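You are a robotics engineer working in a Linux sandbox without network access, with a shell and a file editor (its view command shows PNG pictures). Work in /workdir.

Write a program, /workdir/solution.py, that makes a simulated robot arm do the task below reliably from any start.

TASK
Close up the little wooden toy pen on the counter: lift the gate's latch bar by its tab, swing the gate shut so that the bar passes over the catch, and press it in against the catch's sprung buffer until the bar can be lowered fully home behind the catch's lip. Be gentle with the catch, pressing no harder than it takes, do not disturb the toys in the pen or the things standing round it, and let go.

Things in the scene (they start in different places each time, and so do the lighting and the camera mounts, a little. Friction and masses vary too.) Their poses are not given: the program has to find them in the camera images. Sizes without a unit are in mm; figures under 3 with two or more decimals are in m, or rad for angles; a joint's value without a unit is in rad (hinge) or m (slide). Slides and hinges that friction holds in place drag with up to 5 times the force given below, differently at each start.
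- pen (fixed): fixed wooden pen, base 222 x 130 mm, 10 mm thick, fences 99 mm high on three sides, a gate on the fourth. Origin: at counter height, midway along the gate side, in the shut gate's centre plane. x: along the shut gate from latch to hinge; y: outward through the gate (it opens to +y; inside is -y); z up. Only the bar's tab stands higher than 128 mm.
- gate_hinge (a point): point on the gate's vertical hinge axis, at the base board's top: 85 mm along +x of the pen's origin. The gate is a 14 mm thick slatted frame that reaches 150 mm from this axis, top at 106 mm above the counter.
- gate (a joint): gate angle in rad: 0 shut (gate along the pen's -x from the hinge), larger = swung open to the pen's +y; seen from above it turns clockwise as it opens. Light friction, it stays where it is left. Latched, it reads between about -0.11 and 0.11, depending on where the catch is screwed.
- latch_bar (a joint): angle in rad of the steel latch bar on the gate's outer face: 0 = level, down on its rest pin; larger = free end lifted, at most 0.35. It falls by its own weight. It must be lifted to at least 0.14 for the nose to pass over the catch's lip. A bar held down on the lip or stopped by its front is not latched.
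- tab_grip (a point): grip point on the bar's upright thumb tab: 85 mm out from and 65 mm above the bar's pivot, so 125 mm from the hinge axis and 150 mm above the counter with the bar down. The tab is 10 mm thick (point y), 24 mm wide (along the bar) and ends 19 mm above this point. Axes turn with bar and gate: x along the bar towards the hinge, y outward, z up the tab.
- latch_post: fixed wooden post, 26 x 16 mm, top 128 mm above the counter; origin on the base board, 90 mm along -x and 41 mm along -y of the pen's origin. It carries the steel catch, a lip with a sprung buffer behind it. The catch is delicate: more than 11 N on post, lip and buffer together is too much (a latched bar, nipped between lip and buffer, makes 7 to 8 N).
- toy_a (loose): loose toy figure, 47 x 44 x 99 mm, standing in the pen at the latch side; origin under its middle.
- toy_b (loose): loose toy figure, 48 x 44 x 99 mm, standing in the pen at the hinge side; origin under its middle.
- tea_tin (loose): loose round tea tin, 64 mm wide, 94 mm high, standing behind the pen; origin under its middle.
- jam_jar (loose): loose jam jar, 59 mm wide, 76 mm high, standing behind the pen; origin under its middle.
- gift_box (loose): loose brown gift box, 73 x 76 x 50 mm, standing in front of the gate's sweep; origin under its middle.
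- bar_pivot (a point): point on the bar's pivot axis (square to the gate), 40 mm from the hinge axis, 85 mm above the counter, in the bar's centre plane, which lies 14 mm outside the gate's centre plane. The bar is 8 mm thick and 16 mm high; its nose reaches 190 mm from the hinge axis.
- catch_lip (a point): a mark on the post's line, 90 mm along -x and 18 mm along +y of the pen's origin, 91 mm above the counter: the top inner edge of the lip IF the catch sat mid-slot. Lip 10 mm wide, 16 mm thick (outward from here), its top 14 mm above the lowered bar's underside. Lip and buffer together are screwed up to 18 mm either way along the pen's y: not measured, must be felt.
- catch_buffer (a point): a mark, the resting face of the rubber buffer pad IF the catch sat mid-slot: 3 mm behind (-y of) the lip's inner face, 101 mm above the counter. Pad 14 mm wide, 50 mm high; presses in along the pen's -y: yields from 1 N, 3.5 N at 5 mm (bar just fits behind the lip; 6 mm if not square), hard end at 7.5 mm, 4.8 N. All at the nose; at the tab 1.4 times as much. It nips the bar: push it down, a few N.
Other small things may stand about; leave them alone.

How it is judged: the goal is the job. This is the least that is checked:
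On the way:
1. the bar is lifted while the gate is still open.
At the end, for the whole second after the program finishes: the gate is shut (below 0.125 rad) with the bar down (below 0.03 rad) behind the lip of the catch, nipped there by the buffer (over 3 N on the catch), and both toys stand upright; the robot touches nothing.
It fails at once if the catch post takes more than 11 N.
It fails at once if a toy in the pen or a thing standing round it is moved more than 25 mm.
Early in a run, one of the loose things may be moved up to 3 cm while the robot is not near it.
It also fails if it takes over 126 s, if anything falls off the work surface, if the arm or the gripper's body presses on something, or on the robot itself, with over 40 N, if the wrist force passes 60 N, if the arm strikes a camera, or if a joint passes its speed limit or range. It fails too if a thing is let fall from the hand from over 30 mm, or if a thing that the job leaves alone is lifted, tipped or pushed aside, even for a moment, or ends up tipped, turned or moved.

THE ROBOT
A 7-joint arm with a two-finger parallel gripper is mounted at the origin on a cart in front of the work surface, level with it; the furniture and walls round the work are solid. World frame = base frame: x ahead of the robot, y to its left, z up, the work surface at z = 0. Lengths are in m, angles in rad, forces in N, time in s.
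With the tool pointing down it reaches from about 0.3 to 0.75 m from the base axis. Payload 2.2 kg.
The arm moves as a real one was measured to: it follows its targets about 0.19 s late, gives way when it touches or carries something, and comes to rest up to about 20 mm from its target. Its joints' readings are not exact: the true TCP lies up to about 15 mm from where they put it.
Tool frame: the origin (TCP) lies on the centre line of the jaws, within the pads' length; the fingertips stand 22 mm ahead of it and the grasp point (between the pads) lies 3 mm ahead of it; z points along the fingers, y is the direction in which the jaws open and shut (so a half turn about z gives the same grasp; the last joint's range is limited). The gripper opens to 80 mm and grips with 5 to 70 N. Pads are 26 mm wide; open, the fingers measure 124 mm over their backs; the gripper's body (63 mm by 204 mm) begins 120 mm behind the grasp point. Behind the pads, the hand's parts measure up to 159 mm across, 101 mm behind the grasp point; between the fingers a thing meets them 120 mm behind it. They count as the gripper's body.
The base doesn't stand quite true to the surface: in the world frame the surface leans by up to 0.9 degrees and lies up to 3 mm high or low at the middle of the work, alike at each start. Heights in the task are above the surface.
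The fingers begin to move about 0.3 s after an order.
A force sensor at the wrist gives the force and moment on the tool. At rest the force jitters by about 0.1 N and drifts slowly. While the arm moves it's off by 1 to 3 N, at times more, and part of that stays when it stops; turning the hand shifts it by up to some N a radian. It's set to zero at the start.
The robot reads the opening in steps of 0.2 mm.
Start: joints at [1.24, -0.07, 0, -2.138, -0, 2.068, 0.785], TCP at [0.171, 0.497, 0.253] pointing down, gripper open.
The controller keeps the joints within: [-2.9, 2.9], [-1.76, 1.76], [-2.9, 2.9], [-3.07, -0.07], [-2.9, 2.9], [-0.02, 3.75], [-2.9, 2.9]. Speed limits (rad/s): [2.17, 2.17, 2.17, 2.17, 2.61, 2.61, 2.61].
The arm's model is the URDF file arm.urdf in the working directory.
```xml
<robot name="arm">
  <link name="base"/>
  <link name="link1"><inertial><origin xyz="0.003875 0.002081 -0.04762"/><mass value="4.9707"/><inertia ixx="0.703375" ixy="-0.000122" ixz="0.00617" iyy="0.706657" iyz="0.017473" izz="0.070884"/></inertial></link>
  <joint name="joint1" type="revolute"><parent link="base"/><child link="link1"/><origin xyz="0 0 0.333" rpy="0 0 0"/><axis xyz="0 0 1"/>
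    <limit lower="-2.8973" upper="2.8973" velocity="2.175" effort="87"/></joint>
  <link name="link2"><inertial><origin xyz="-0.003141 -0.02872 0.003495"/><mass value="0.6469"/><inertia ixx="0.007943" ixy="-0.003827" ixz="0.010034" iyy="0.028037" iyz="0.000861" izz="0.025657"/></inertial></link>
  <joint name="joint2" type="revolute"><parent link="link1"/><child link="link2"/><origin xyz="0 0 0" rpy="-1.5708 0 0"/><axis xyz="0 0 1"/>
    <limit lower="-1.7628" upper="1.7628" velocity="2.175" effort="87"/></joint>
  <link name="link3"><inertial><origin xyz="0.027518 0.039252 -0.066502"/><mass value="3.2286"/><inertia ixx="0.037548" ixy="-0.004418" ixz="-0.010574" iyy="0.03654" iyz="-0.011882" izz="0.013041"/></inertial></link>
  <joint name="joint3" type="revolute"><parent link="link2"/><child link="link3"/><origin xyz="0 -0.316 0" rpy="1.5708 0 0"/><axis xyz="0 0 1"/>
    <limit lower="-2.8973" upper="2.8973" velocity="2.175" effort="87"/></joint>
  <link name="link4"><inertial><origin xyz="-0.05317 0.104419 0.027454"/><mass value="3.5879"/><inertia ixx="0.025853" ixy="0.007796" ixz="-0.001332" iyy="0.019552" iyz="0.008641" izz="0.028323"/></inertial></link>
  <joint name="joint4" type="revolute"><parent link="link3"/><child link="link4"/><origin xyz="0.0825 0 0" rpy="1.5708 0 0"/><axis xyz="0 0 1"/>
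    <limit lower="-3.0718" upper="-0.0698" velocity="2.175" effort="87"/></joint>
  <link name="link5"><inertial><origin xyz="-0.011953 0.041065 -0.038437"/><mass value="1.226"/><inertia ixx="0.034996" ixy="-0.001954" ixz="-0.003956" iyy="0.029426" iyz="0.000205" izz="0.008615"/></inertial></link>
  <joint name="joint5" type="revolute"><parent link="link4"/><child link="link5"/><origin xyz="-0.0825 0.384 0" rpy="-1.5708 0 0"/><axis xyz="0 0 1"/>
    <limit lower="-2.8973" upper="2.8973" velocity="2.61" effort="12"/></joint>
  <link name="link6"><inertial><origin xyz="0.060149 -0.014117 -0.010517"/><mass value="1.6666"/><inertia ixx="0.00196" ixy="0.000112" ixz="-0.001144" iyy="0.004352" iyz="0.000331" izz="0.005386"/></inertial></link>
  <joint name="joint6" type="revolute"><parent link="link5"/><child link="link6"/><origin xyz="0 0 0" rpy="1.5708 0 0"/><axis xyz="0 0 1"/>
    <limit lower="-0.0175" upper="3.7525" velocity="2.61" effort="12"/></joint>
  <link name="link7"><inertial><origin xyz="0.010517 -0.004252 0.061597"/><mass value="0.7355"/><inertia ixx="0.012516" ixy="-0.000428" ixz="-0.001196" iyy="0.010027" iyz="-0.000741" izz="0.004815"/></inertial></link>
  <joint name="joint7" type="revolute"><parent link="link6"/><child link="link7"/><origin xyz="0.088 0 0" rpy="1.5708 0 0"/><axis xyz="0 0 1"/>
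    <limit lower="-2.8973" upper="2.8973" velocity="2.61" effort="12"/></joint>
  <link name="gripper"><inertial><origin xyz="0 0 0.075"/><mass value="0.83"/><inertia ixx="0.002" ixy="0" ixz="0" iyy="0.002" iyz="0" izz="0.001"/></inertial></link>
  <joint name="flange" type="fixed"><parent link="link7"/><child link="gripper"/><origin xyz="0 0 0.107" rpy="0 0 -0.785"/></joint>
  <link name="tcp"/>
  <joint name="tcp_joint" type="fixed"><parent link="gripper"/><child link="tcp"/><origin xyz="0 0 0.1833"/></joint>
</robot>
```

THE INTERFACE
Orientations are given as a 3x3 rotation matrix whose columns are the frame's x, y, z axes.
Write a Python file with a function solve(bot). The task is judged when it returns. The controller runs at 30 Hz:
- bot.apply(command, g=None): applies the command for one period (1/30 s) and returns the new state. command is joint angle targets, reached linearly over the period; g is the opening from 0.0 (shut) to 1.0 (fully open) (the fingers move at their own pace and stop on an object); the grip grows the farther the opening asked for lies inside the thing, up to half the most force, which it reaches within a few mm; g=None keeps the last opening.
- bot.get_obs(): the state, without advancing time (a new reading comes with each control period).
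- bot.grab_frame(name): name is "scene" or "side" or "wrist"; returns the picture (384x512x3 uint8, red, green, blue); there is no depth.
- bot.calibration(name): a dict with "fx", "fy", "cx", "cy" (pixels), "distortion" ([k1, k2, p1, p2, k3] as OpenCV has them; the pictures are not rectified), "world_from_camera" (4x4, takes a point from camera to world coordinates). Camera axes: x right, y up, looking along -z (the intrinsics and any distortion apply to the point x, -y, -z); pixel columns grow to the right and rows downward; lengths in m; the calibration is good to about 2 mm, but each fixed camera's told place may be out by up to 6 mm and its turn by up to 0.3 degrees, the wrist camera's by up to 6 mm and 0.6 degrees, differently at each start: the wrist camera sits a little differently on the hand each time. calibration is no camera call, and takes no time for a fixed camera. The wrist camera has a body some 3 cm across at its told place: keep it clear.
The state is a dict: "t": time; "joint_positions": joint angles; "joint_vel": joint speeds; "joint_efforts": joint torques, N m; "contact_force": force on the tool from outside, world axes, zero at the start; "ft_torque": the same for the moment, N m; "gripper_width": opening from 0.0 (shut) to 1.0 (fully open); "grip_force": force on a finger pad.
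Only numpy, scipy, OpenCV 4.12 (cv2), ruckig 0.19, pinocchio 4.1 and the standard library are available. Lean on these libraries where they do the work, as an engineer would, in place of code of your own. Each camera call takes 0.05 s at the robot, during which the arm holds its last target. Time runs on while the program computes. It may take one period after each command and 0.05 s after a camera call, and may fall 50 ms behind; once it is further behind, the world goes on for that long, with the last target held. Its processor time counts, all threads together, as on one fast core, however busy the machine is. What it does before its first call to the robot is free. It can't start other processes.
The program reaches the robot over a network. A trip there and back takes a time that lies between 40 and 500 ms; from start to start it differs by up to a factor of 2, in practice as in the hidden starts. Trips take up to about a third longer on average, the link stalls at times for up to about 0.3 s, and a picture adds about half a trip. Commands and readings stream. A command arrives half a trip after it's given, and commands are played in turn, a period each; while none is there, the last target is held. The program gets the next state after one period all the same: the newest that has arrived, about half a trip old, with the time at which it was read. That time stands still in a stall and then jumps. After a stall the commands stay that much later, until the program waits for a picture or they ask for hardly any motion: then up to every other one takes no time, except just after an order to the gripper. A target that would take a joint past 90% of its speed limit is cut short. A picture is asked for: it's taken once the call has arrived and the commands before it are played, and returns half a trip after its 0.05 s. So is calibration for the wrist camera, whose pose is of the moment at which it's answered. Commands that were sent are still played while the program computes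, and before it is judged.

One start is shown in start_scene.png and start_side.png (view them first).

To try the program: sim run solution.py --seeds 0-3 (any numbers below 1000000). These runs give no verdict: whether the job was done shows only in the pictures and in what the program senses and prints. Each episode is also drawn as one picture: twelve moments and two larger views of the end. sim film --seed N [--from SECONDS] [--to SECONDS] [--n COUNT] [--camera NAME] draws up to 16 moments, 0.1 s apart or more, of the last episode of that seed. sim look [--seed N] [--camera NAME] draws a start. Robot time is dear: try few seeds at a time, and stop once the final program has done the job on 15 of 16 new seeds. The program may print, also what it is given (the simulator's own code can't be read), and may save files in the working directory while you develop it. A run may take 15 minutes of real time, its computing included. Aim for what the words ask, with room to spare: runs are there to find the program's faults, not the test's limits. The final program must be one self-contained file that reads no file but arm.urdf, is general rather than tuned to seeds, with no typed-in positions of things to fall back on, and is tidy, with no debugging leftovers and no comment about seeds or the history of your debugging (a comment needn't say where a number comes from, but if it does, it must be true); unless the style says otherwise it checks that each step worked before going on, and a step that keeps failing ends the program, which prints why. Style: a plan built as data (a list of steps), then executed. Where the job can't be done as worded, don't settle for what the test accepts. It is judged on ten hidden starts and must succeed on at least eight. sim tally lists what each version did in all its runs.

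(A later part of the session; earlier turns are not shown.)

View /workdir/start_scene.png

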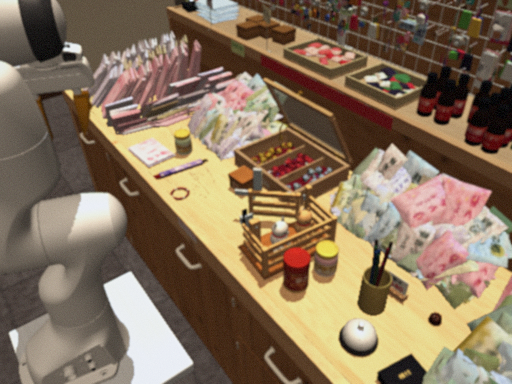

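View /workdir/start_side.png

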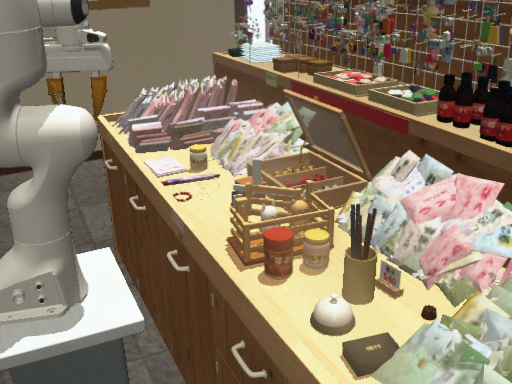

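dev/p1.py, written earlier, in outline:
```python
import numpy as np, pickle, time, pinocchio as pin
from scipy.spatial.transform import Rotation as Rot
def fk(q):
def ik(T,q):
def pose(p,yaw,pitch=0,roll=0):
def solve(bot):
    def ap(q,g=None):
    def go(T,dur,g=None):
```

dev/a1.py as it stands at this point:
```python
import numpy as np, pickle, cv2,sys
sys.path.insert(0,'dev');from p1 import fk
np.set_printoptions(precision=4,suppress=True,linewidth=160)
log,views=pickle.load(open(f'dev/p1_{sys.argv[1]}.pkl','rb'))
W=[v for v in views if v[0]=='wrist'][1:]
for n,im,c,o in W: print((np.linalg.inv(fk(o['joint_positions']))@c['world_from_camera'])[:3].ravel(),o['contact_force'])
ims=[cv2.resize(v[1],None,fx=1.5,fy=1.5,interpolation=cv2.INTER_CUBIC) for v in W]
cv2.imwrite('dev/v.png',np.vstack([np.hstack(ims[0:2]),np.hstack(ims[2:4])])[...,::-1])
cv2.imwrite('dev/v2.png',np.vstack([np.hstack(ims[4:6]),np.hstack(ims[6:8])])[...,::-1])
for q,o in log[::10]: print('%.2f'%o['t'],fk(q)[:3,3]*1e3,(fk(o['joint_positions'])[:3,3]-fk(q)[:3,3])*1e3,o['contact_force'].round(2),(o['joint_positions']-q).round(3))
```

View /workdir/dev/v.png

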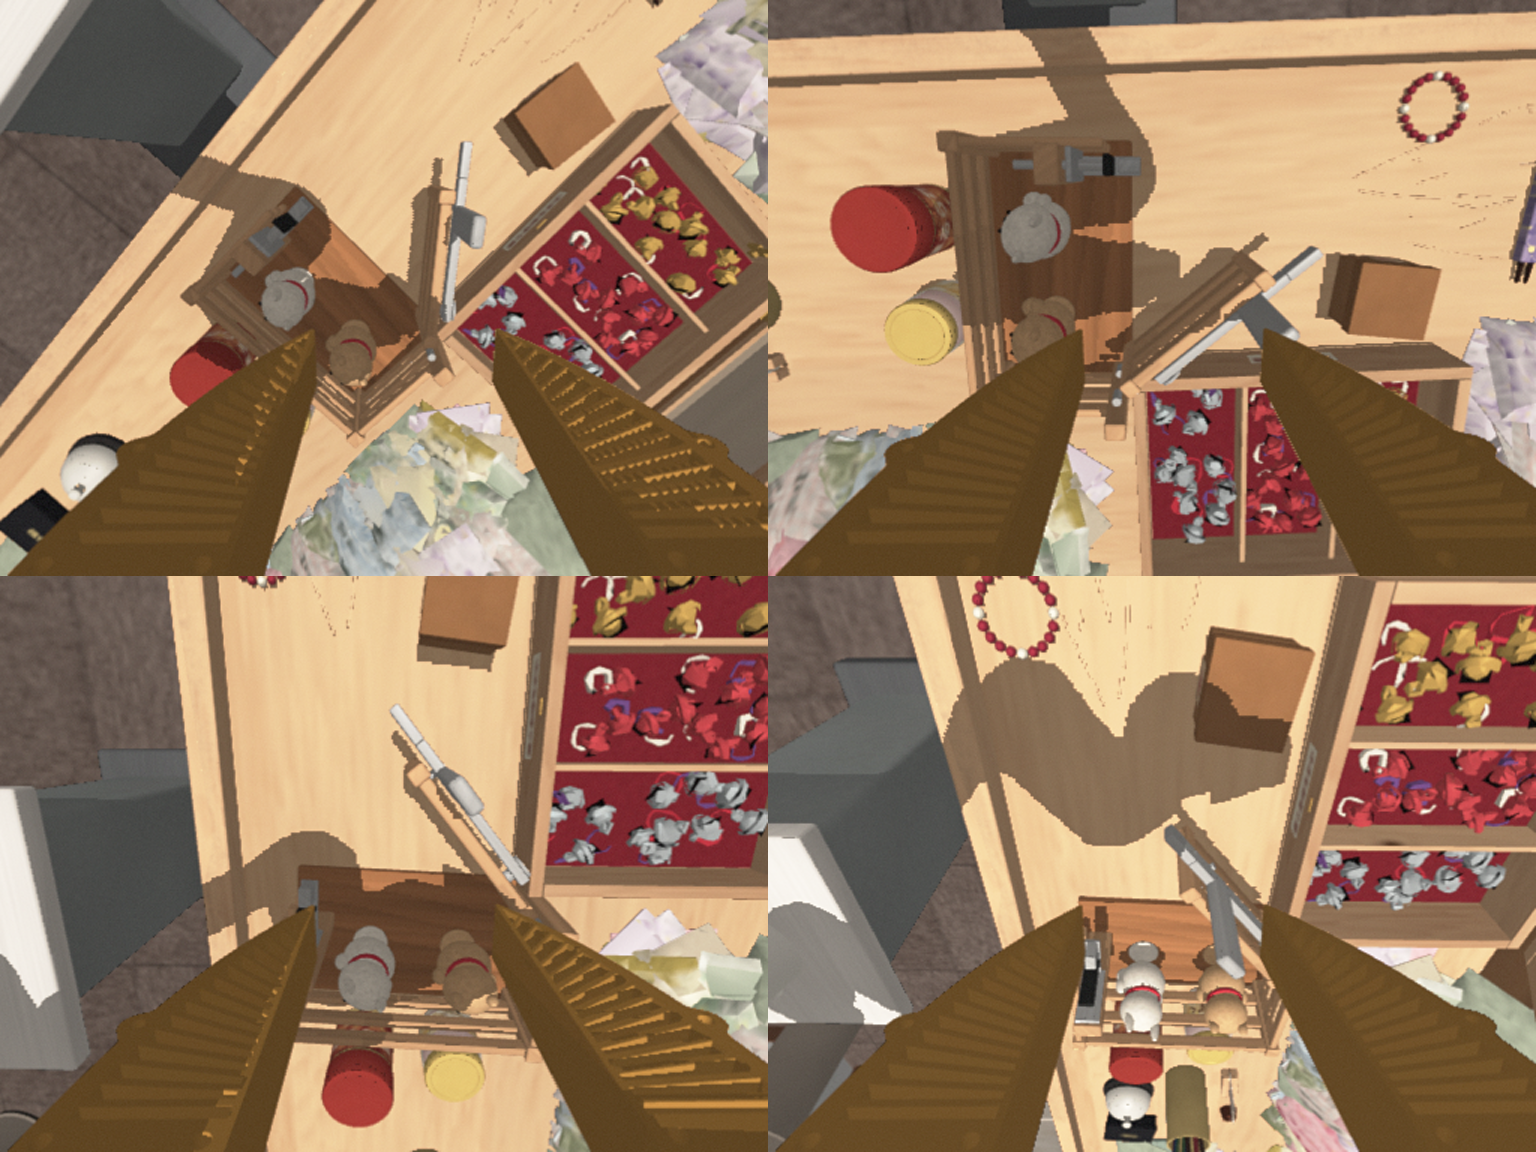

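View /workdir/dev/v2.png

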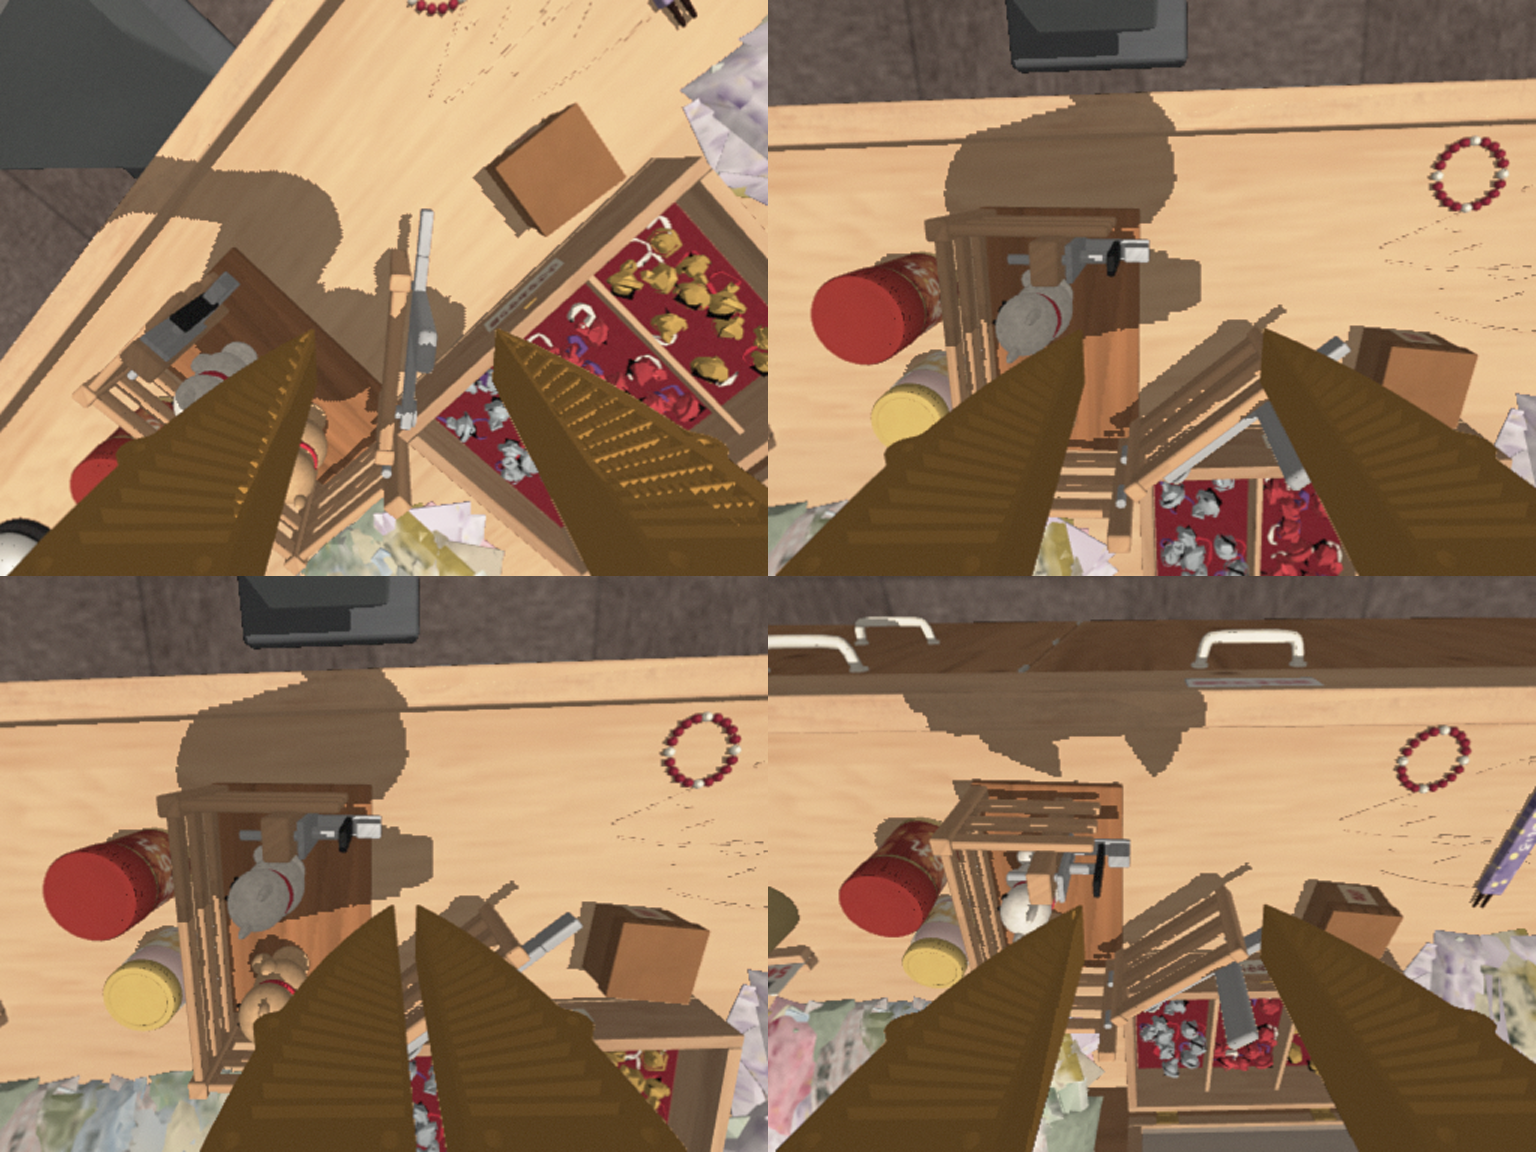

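```bash
cd /workdir; cat > dev/a2.py <<'E'
import numpy as np, pickle, cv2,sys
log,views=pickle.load(open(f'dev/p1_0.pkl','rb'))
W=[v for v in views if v[0]=='wrist'][1:]
def crop(i,x,y,w=190,h=190,f=4):
    im=W[i][1][y:y+h,x:x+w].astype(np.float32)/255
    im=cv2.resize((im**.7*255).astype(np.uint8),None,fx=f,fy=f,interpolation=cv2.INTER_CUBIC)
    for k in range(0,w,20): cv2.putText(im,str(x+k),(k*f,10),0,.35,(0,0,255));cv2.line(im,(k*f+f//2,0),(k*f+f//2,20),(0,0,255))
    for k in range(20,h,20): cv2.putText(im,str(y+k),(0,k*f),0,.35,(0,0,255));cv2.line(im,(0,k*f+f//2),(20,k*f+f//2),(0,0,255))
    return im
cv2.imwrite('dev/v.png',np.vstack([np.hstack([crop(1,100,70),crop(5,90,120)]),np.hstack([crop(7,90,120),crop(4,200,120,190,190)])])[...,::-1])
cv2.imwrite('dev/v2.png',np.vstack([np.hstack([crop(0,110,110),crop(1,200,130)]),np.hstack([crop(2,190,70),crop(5,210,194)])])[...,::-1])
E
python dev/a2.py
```

View /workdir/dev/v.png

View /workdir/dev/v2.png

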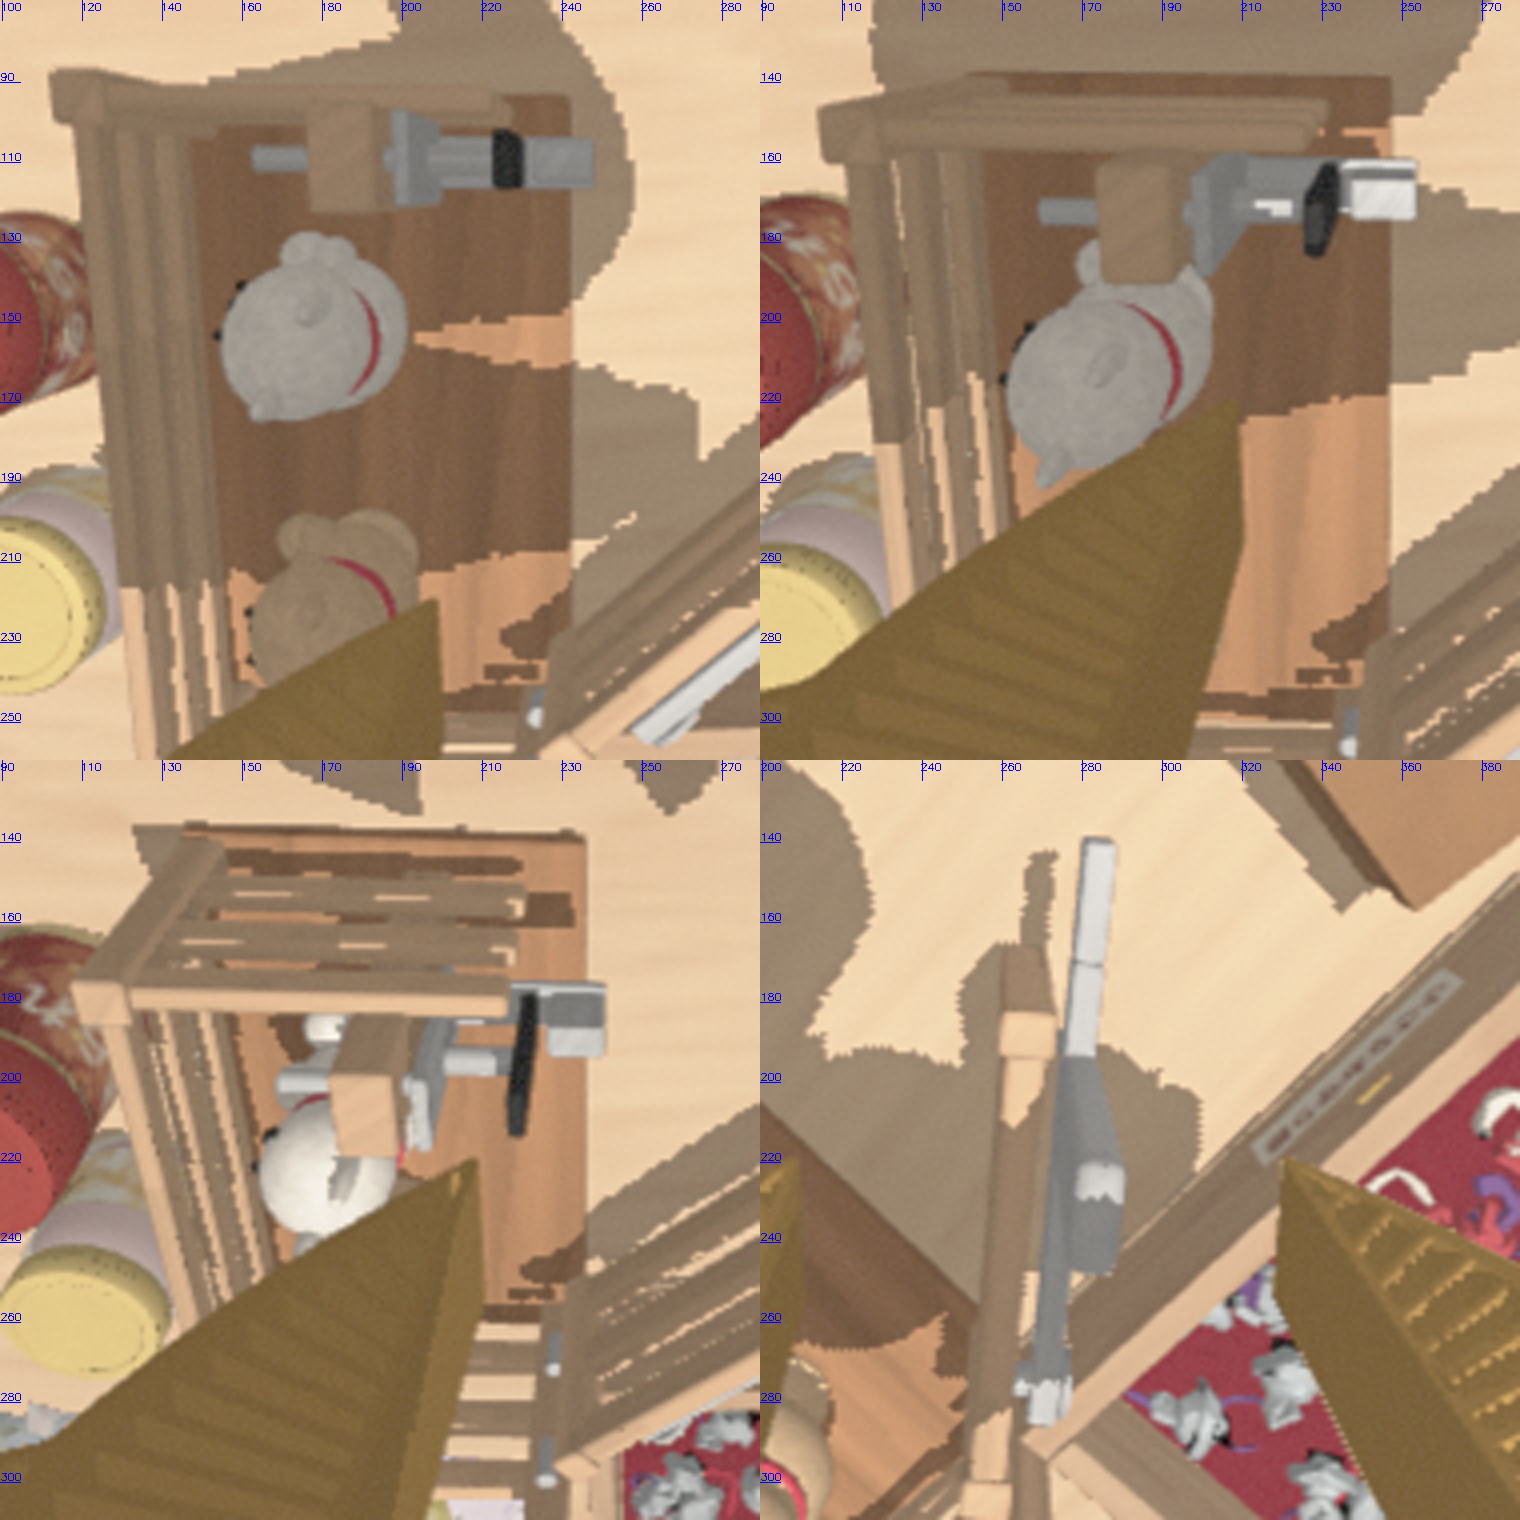

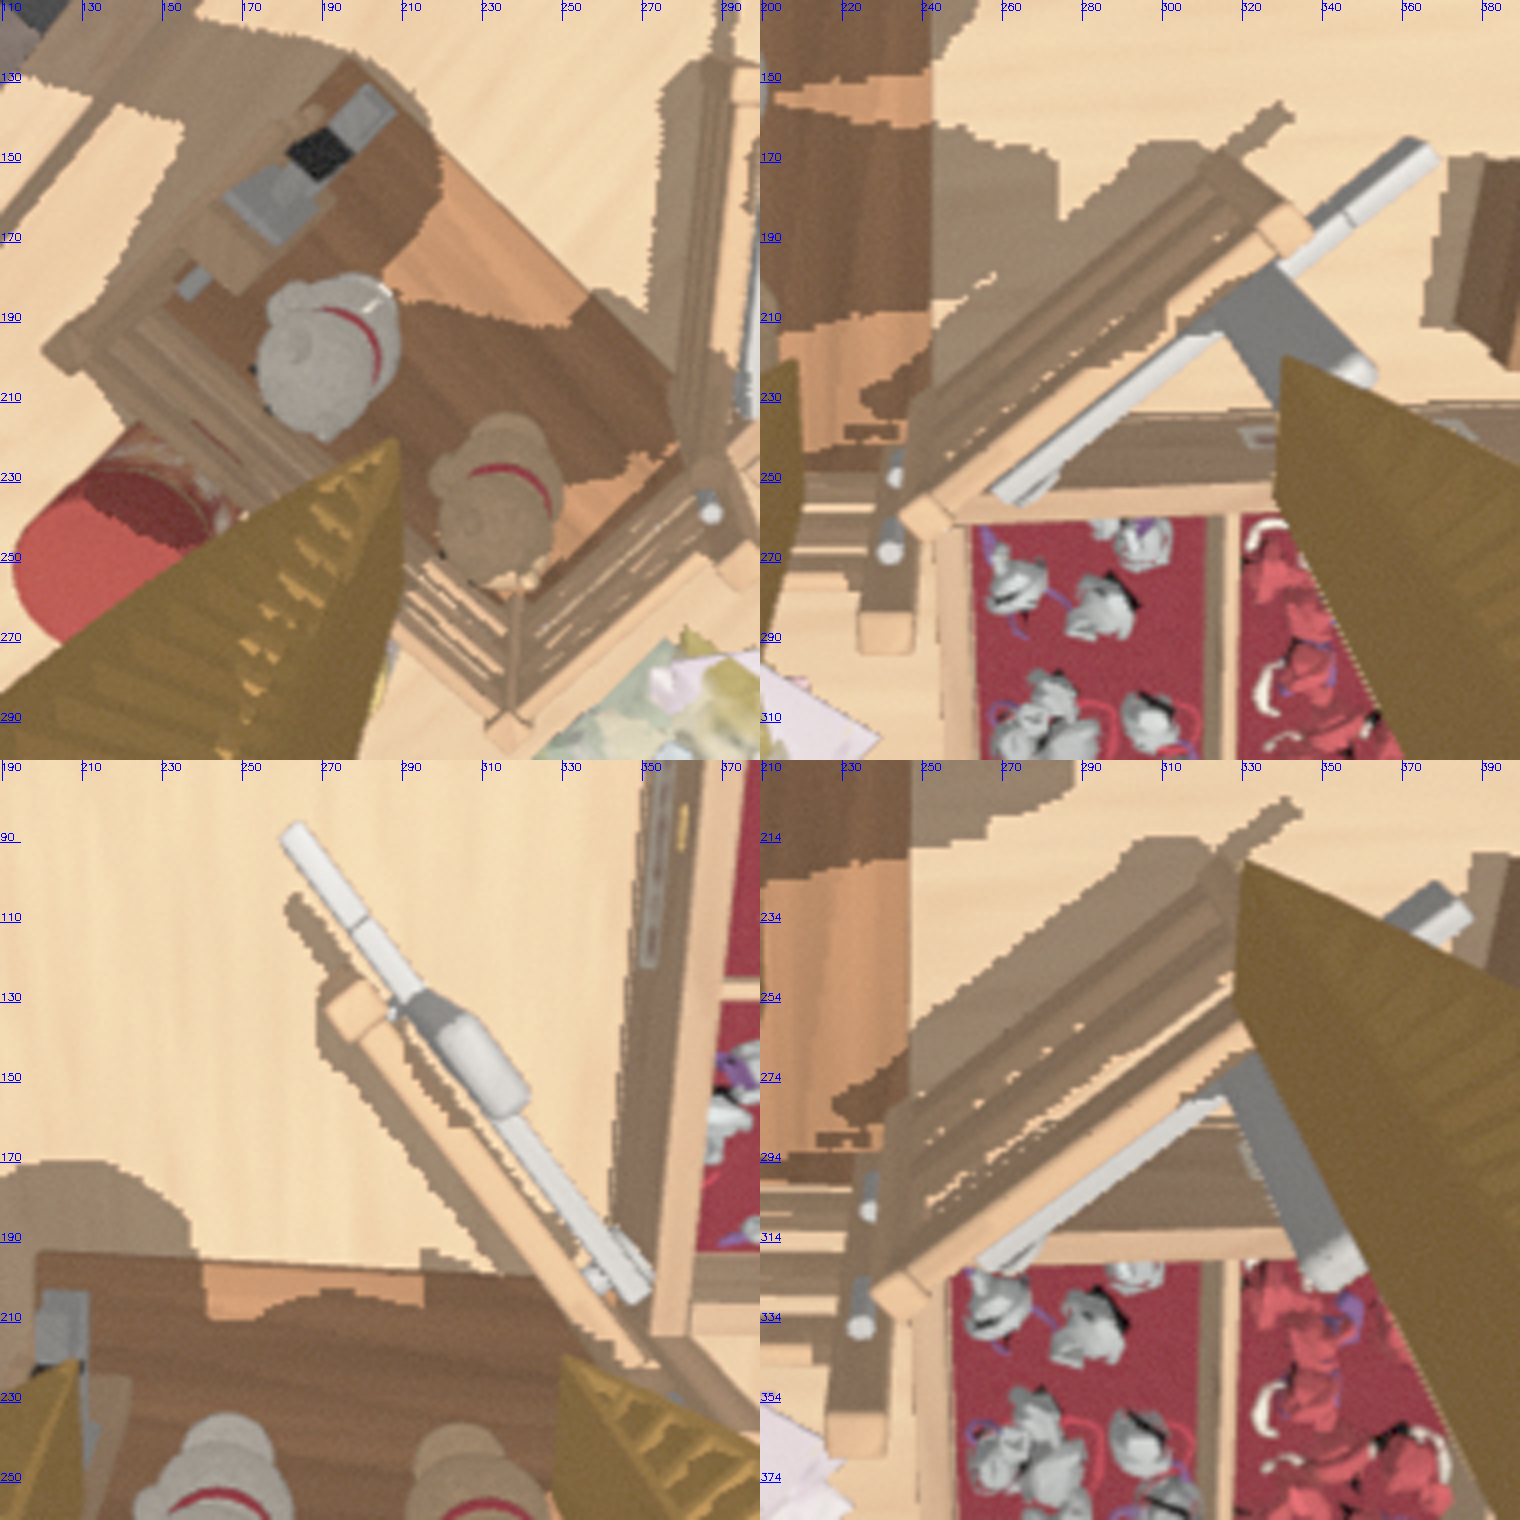

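```bash
cd /workdir; cat > dev/a3.py <<'E'
import numpy as np, pickle, cv2,sys
sys.path.insert(0,'dev');from p1 import fk
from scipy.optimize import least_squares
from scipy.spatial.transform import Rotation as Rot
np.set_printoptions(precision=1,suppress=True,linewidth=160)
log,views=pickle.load(open(f'dev/p1_0.pkl','rb'))
W=[v for v in views if v[0]=='wrist'][1:]
P={'post':{1:(185.1,108.9),5:(184.1,176.1),7:(180.9,208.4)},
'bl':{1:(117.6,93.9),5:(111.4,153.4),7:(114.6,179.6),0:(126.6,196.6)},
'hpost':{1:(231.1,287.9),5:(233.9,362.4)},
'pin':{1:(231.9,267.6),5:(234.9,335.4),7:(226.1,299.1),0:(287.4,237.9)},
'base':{1:(242.1,93.6),5:(247.4,138.9),7:(235.9,139.1),2:(198.9,192.6),0:(197.1,123.9)},
'nose':{1:(367.1,167.4),2:(262.4,87.1),4:(284.6,139.6)},
'tab':{2:(310.6,146.4),4:(283.9,234.1),5:(353.4,319.9)},
'stile':{1:(330.6,186.6),2:(278.6,132.6),4:(266.1,188.1)},
'hstile':{1:(241.4,258.9),5:(244.9,328.1)},
'rail':{1:(223.9,94.6),5:(227.4,153.9),7:(216.4,179.1)},
'lipout':{1:(248,110),5:(253.5,169),7:(240.3,189.5),2:(206,202)},
'buf':{1:(225.5,109),5:(227.5,177.5),7:(218,209)},
}
def pr(c,T,p):
    x=(np.linalg.inv(T)@np.r_[p,1])[:3];u=np.array([x[0],-x[1]])/-x[2];u=u*(1+c['distortion'][0]*u@u);return u*c['fx']+[c['cx'],c['cy']]
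def M(v):
    T=np.eye(4);T[:3,:3]=Rot.from_rotvec(v[3:]).as_matrix();T[:3,3]=v[:3];return T
def res(x):
    r=[]
    for k,(n,o) in enumerate(P.items()):
        for i,uv in o.items(): r+=list(pr(W[i][2],W[i][2]['world_from_camera']@M(x[:6]),x[6+3*k:9+3*k])-uv)
    return np.r_[r,x[:3]/.006,x[3:6]/.01]
s=least_squares(res,np.r_[np.zeros(6),np.tile([.5,.1,.05],len(P))]);print(s.fun,s.x[:6]*1e3)
X=dict(zip(P,s.x[6:].reshape(-1,3)*1e3))
d=X['pin']-X['post'];yaw=np.arctan2(d[1],d[0])-np.arctan2(41,175);print(np.hypot(*d[:2]),np.hypot(41,175),yaw)
R=Rot.from_euler('z',yaw);o=X['post']-R.apply([-90,-41,128]);print(o)
for n in X:print(n,X[n],R.inv().apply(X[n]-o))
T=np.linalg.inv(fk(W[0][3]['joint_positions']))@W[0][2]['world_from_camera']
for TT in (T,T@M(s.x[:6])):
  for y in (-.04,.04,-.005,.005): print(y,pr(W[0][2],TT,[0,y,.022]),pr(W[0][2],TT,[.008,y,.022]))
im=W[5][1];im2=W[6][1]
cv2.imwrite('dev/v.png',cv2.resize(np.vstack([im[205:300,180:360],im2[205:300,180:360]]),None,fx=7,fy=7,interpolation=cv2.INTER_CUBIC)[...,::-1])
ims=[]
for v in [W[1],W[7],views[0],views[1]]:
    f=np.log(v[1].astype(np.float32)+8);a=(f[...,0]-f[...,2])*250+30;b=(f[...,0]-f[...,1])*400+30
    ims.append(np.clip(np.hstack([a,b,v[1][...,1]]),0,255).astype(np.uint8))
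cv2.imwrite('dev/v2.png',np.vstack(ims))
E
python dev/a3.py
```

View /workdir/dev/v.png

View /workdir/dev/v2.png

```text
[ 1.3  0.3 -0.  -0.4 -1.3  0.2  1.7  0.1  0.  -0.7 -2.4  0.7  1.  -0.3  0.9  0.  -0.8 -0.   0.9 -0.  -0.7 -0.4 -1.6  0.7  1.1 -1.   1.2 -0.4  0.1 -0.3 -2.8
  0.6  0.3 -0.2  1.1 -1.2 -0.4 -0.4 -0.6 -1.   0.2  1.1  0.5 -0.8 -0.3  3.   1.4 -2.5 -0.5  0.2 -0.6 -1.1 -0.1  0.6  0.6  0.  -0.6 -0.   1.2  0.3 -0.  -0.4
 -1.2  0.2  1.8  1.7  0.9  0.6 -1.2 -1.6 -1.2  1.9  0.6  0.7  0.6 -0.9 -1.3  0.4  1.3  0.4  0.8  0.2  2.3 -4. ] [  7.8   2.3   4.7   2.4  23.  -39.7]
183.6775786007396 179.7386992275175 -0.0824978564965583
[539.6  67.4   9.6]
post [446.6  34.  137.6] [-90. -41. 128.]
bl [426.3 -39.7 110.9] [-104.1 -116.1  101.3]
hpost [638.4  61.6 141.8] [ 98.9   2.3 132.2]
pin [628.2  61.  115.8] [ 88.8   0.9 106.2]
base [428.4  83.1  14.3] [-112.1    6.5    4.8]
nose [522.6 222.1  91.4] [-29.7 152.7  81.8]
tab [563.  170.  175.8] [ 14.8 104.1 166.2]
stile [538.7 176.1 109.7] [ -9.9 108.2 100.2]
hstile [613.7  73.4 123.2] [ 73.3  12.1 113.6]
rail [434.1  68.2 103.3] [-105.3   -7.9   93.7]
lipout [452.8  92.6  93.6] [-88.6  17.9  84.1]
buf [449.5  71.6 137.1] [-90.2  -3.3 127.5]
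-0.04 [208.8 231.7] [208.3 220.8]
0.04 [326.1 231.7] [326.9 220.7]
-0.005 [260.1 231.7] [260.2 220.8]
0.005 [274.8 231.7] [275.  220.8]
-0.04 [207.4 236.6] [206.4 226. ]
0.04 [322.1 232.4] [322.3 221.7]
-0.005 [257.3 234.8] [256.8 224.1]
0.005 [271.7 234.2] [271.3 223.6]
```

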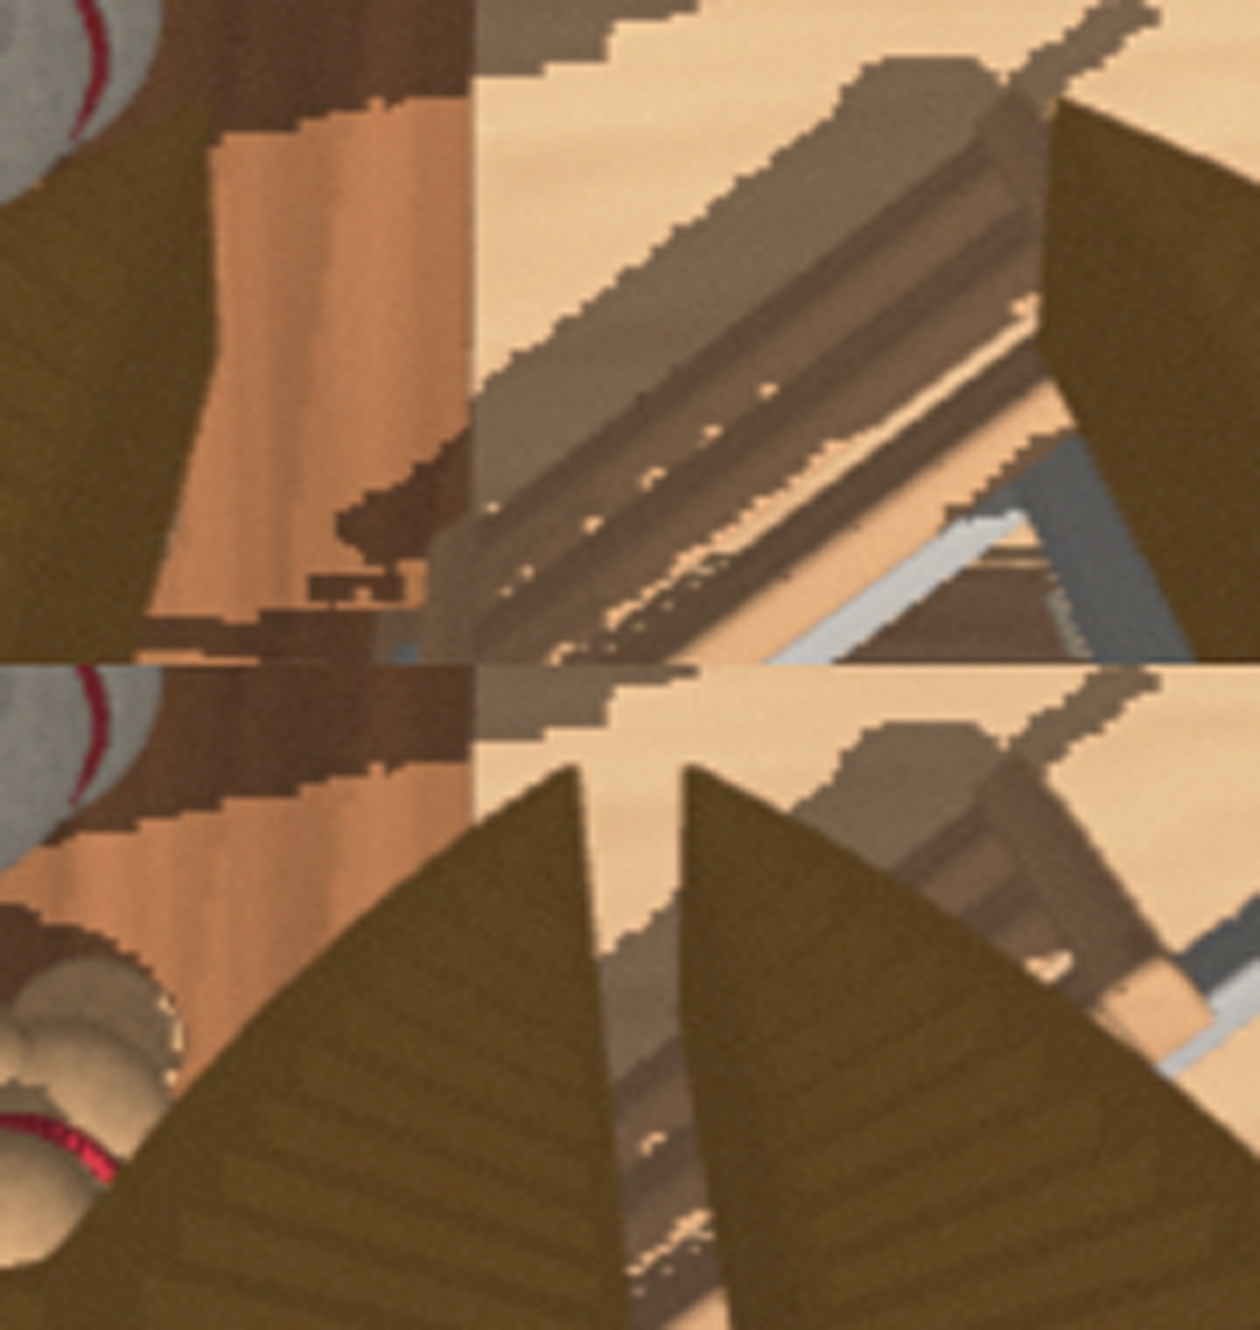

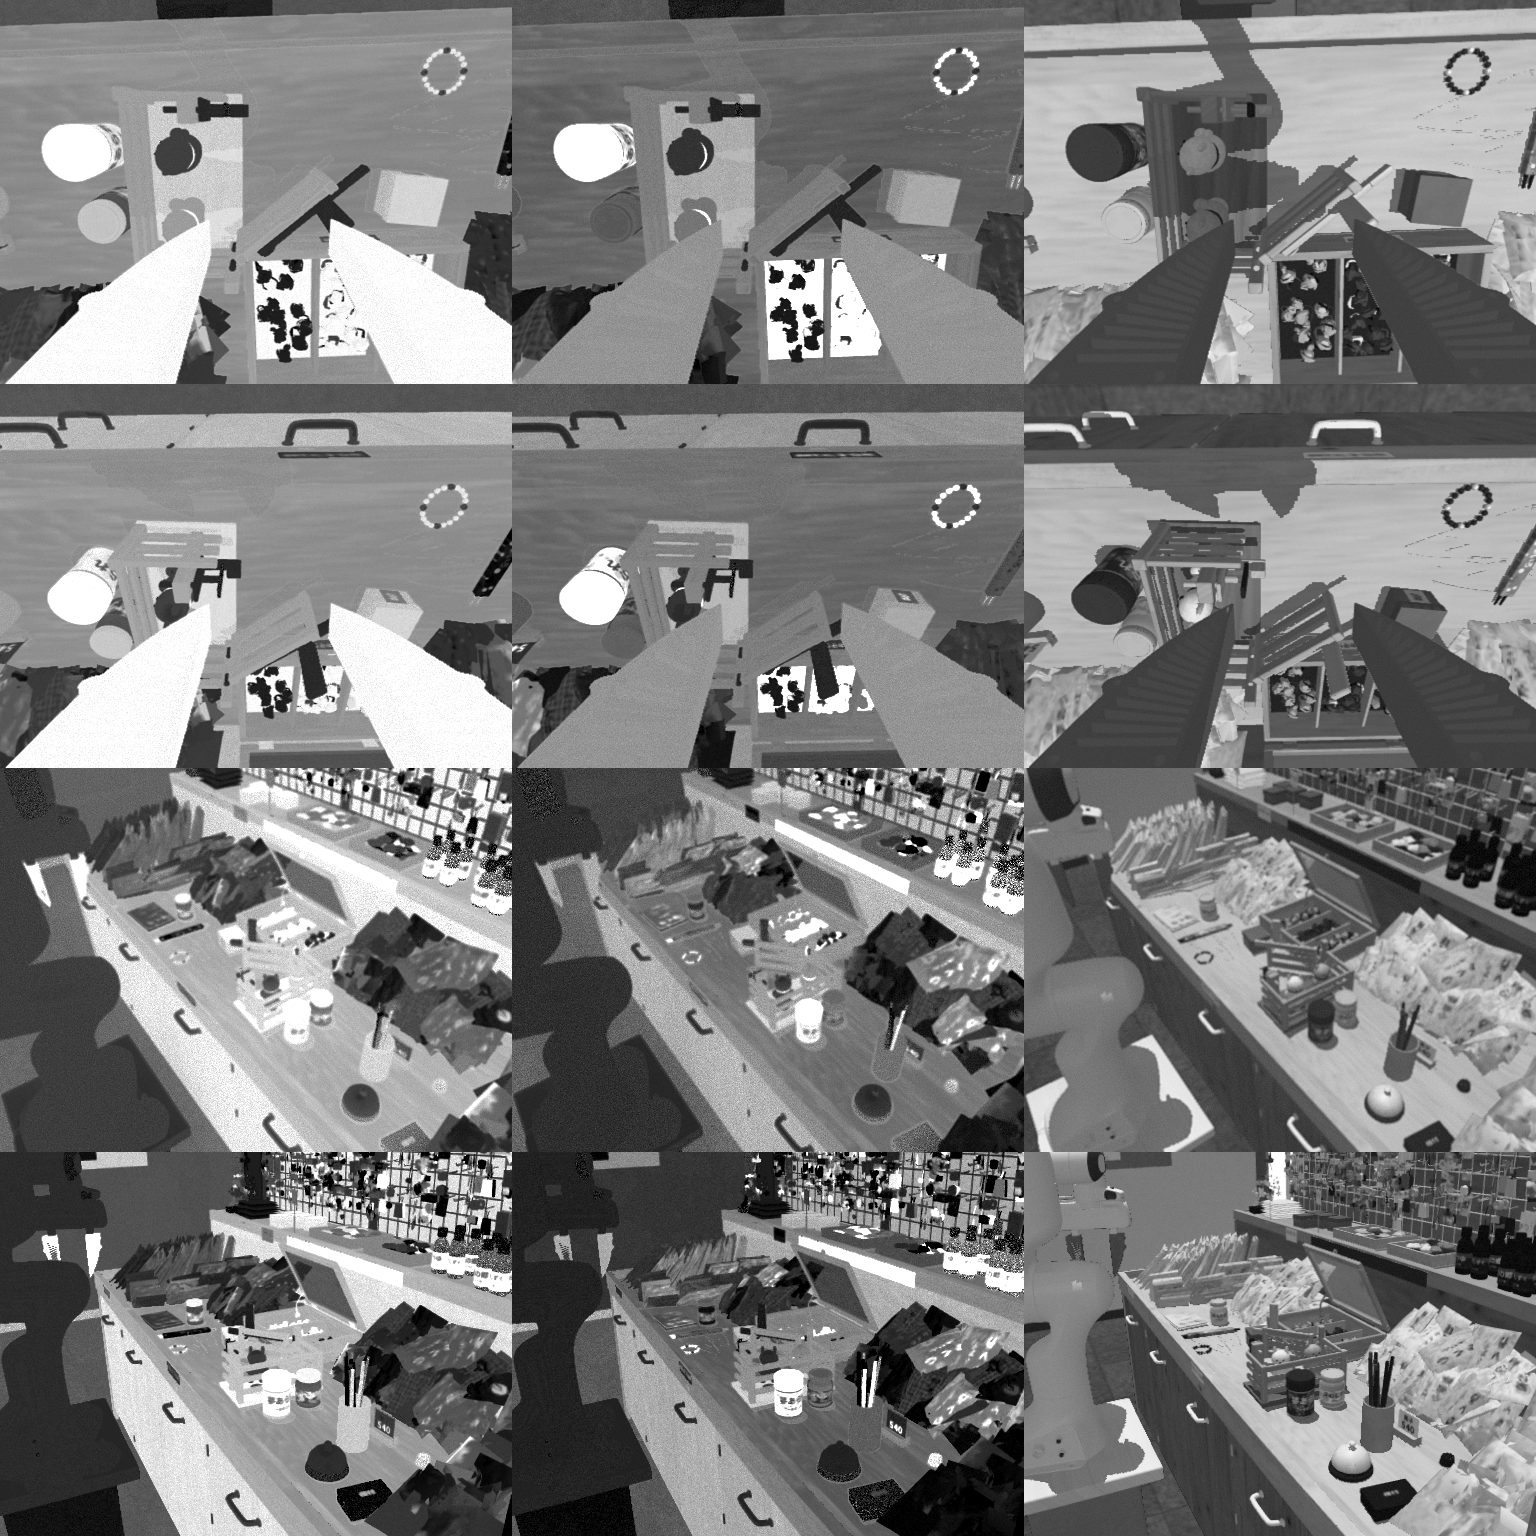

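```bash
cd /workdir; cat > dev/a4.py <<'E'
import numpy as np, pickle, cv2,sys
from scipy.optimize import least_squares
from scipy.spatial.transform import Rotation as Rot
exec(open('dev/a3.py').read().split('def res')[0])
P['br']={0:(236.6,292.1)}
def res(x):
    r=[];X=dict(zip(P,x[48:-1].reshape(-1,3)));th=x[-1]
    for n,o in P.items():
        for i,uv in o.items(): r+=list(pr(W[i][2],T0@W[i][2]['world_from_camera']@M(x[6*i:6*i+6]),X[n])-uv)
    G=lambda r_,y,z:np.array([.085,0,0])+Rot.from_euler('z',-th).apply([-r_,y,z])
    k=[X['post']-[-.09,-.041,.128],(X['pin']-[.085,0,0])[:2],X['nose']-G(.19,.014,.093),X['tab']-G(.125,.014,.169),X['base'][[0,2]]-[-.111,.01],X['stile'][2:]-.106,X['hstile'][2:]-.106,X['br']-X['bl']*[-1,1,1],X['lipout'][[0,2]]-[-.09,.091],X['buf'][[0,2]]-[-.09,.126]]
    return np.r_[r,np.concatenate(k)/.0005,(x[:48].reshape(-1,6)/[.01,.01,.01,.03,.03,.03]).ravel()]
T0=np.linalg.inv(M(np.array([.54,.067,0,0,0,-.08])))
s=least_squares(res,np.r_[np.zeros(48),np.tile([0,0,.05],len(P)),.9]);print(s.fun[:80],s.x[:48].reshape(-1,6)*1e3,s.x[-1]*1e3)
for n,X in zip(P,s.x[48:-1].reshape(-1,3)):print(n,X*1e3,Rot.from_euler('z',s.x[-1]).apply(X-[.085,0,0])*1e3)
cams=[T0@W[i][2]['world_from_camera']@M(s.x[6*i:6*i+6]) for i in range(8)]
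# rectify onto planes
def rect(i,o,a,b,na,nb,f=4):
    g=o+np.arange(na*f)[None,:,None]/f*np.array(a)+np.arange(nb*f)[:,None,None]/f*np.array(b)
    x=(g/1e3-cams[i][:3,3])@cams[i][:3,:3];c=W[i][2];u=x[...,0]/-x[...,2]*c['fx']+c['cx'];v=x[...,1]/x[...,2]*c['fx']+c['cy']
    im=cv2.remap(W[i][1],u.astype('f4'),v.astype('f4'),cv2.INTER_CUBIC);im=((im/255)**.7*255).astype('u1')
    for k in range(0,na,10): cv2.putText(im,str(int(np.dot(o,a)+k)),(k*f,10),0,.35,(0,0,255));cv2.line(im,(k*f,0),(k*f,20),(0,0,255))
    for k in range(10,nb,10): cv2.putText(im,str(int(np.dot(o,b)+k)),(0,k*f),0,.35,(0,0,255));cv2.line(im,(0,k*f),(20,k*f),(0,0,255))
    return im
A=np.array
cv2.imwrite('dev/v.png',np.vstack([np.hstack([rect(7,A([-106,-130,140]),[0,1,0],[0,0,-1],180,150),rect(7,A([-95,-130,140]),[0,1,0],[0,0,-1],180,150)]),
 np.hstack([rect(1,A([-120,-130,99]),[0,1,0],[1,0,0],180,150),rect(5,A([-120,-130,99]),[0,1,0],[1,0,0],180,150)])])[...,::-1])
pickle.dump((cams,s.x[-1]),open('dev/cams.pkl','wb'))
E
python dev/a4.py
```

View /workdir/dev/v.png

```text
[ 0.7 -0.2 -0.2  0.2  0.3 -0.3  0.4 -0.3  0.1  0.1 -0.3 -0.1  0.6  0.1  0.4  0.  -0.4 -0.  -0.8 -0.3 -1.1  0.2 -0.3  0.  -0.2 -0.6 -0.7 -0.2  0.2  0.2 -0.6
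  0.7  0.7 -0.9  0.1 -0.2  0.8 -0.7  0.1  0.7  0.2  0.3  0.2 -0.2 -0.3  0.1  1.  -0.5 -0.9  0.1  0.1 -0.5  0.1 -0.5 -0.1  0.8  0.1 -0.7 -0.1 -0.1 -0.4  0.1
  0.5 -0.   0.2  0.2  0.3  0.8  0.2  0.  -1.1  0.8 -0.3  0.6  0.1 -0.3  0.1 -0.4 -0.5  0.7] [[ -1.9   6.3  -6.4   0.6   1.6 -31.1]
 [  4.3   4.9  -7.2   3.   12.2 -33.3]
 [ -3.4  -1.6   3.7   9.7  -4.8 -24.2]
 [  0.   -0.    0.   -0.   -0.   -0. ]
 [ -3.7   0.9  -3.9   7.5  -5.1 -26.6]
 [  8.6   7.4  -8.3  -5.9  31.2 -31.5]
 [  0.   -0.   -0.   -0.   -0.    0. ]
 [  7.9  12.7  -9.  -14.6  36.3 -24.4]] 829.485634090936
post [-89.9 -41.2 128.1] [ -87.7 -156.9  128.1]
bl [-103.2 -115.4  102.4] [ -42.  -216.8  102.4]
hpost [ 97.9   2.7 131.2] [  6.7  11.3 131.2]
pin [ 85.1   0.4 109.5] [ -0.3   0.4 109.5]
base [-111.2    4.9   10. ] [-136.1 -141.4   10. ]
nose [-32.9 149.6  93. ] [-190.   14.   93.]
tab [ 11.1 101.4 169. ] [-124.7   13.9  169. ]
stile [-12.4 106.1 106.1] [-144.    -0.2  106.1]
hstile [ 77.   11.9 106. ] [-14.2   2.1 106. ]
rail [-105.1   -9.    94.9] [-121.7 -146.3   94.9]
lipout [-90.   16.4  90.9] [-130.3 -118.1   90.9]
buf [-90.   -4.4 126.1] [-114.9 -132.   126.1]
br [ 103.2 -115.3  102.3] [ 97.3 -64.4 102.3]
```

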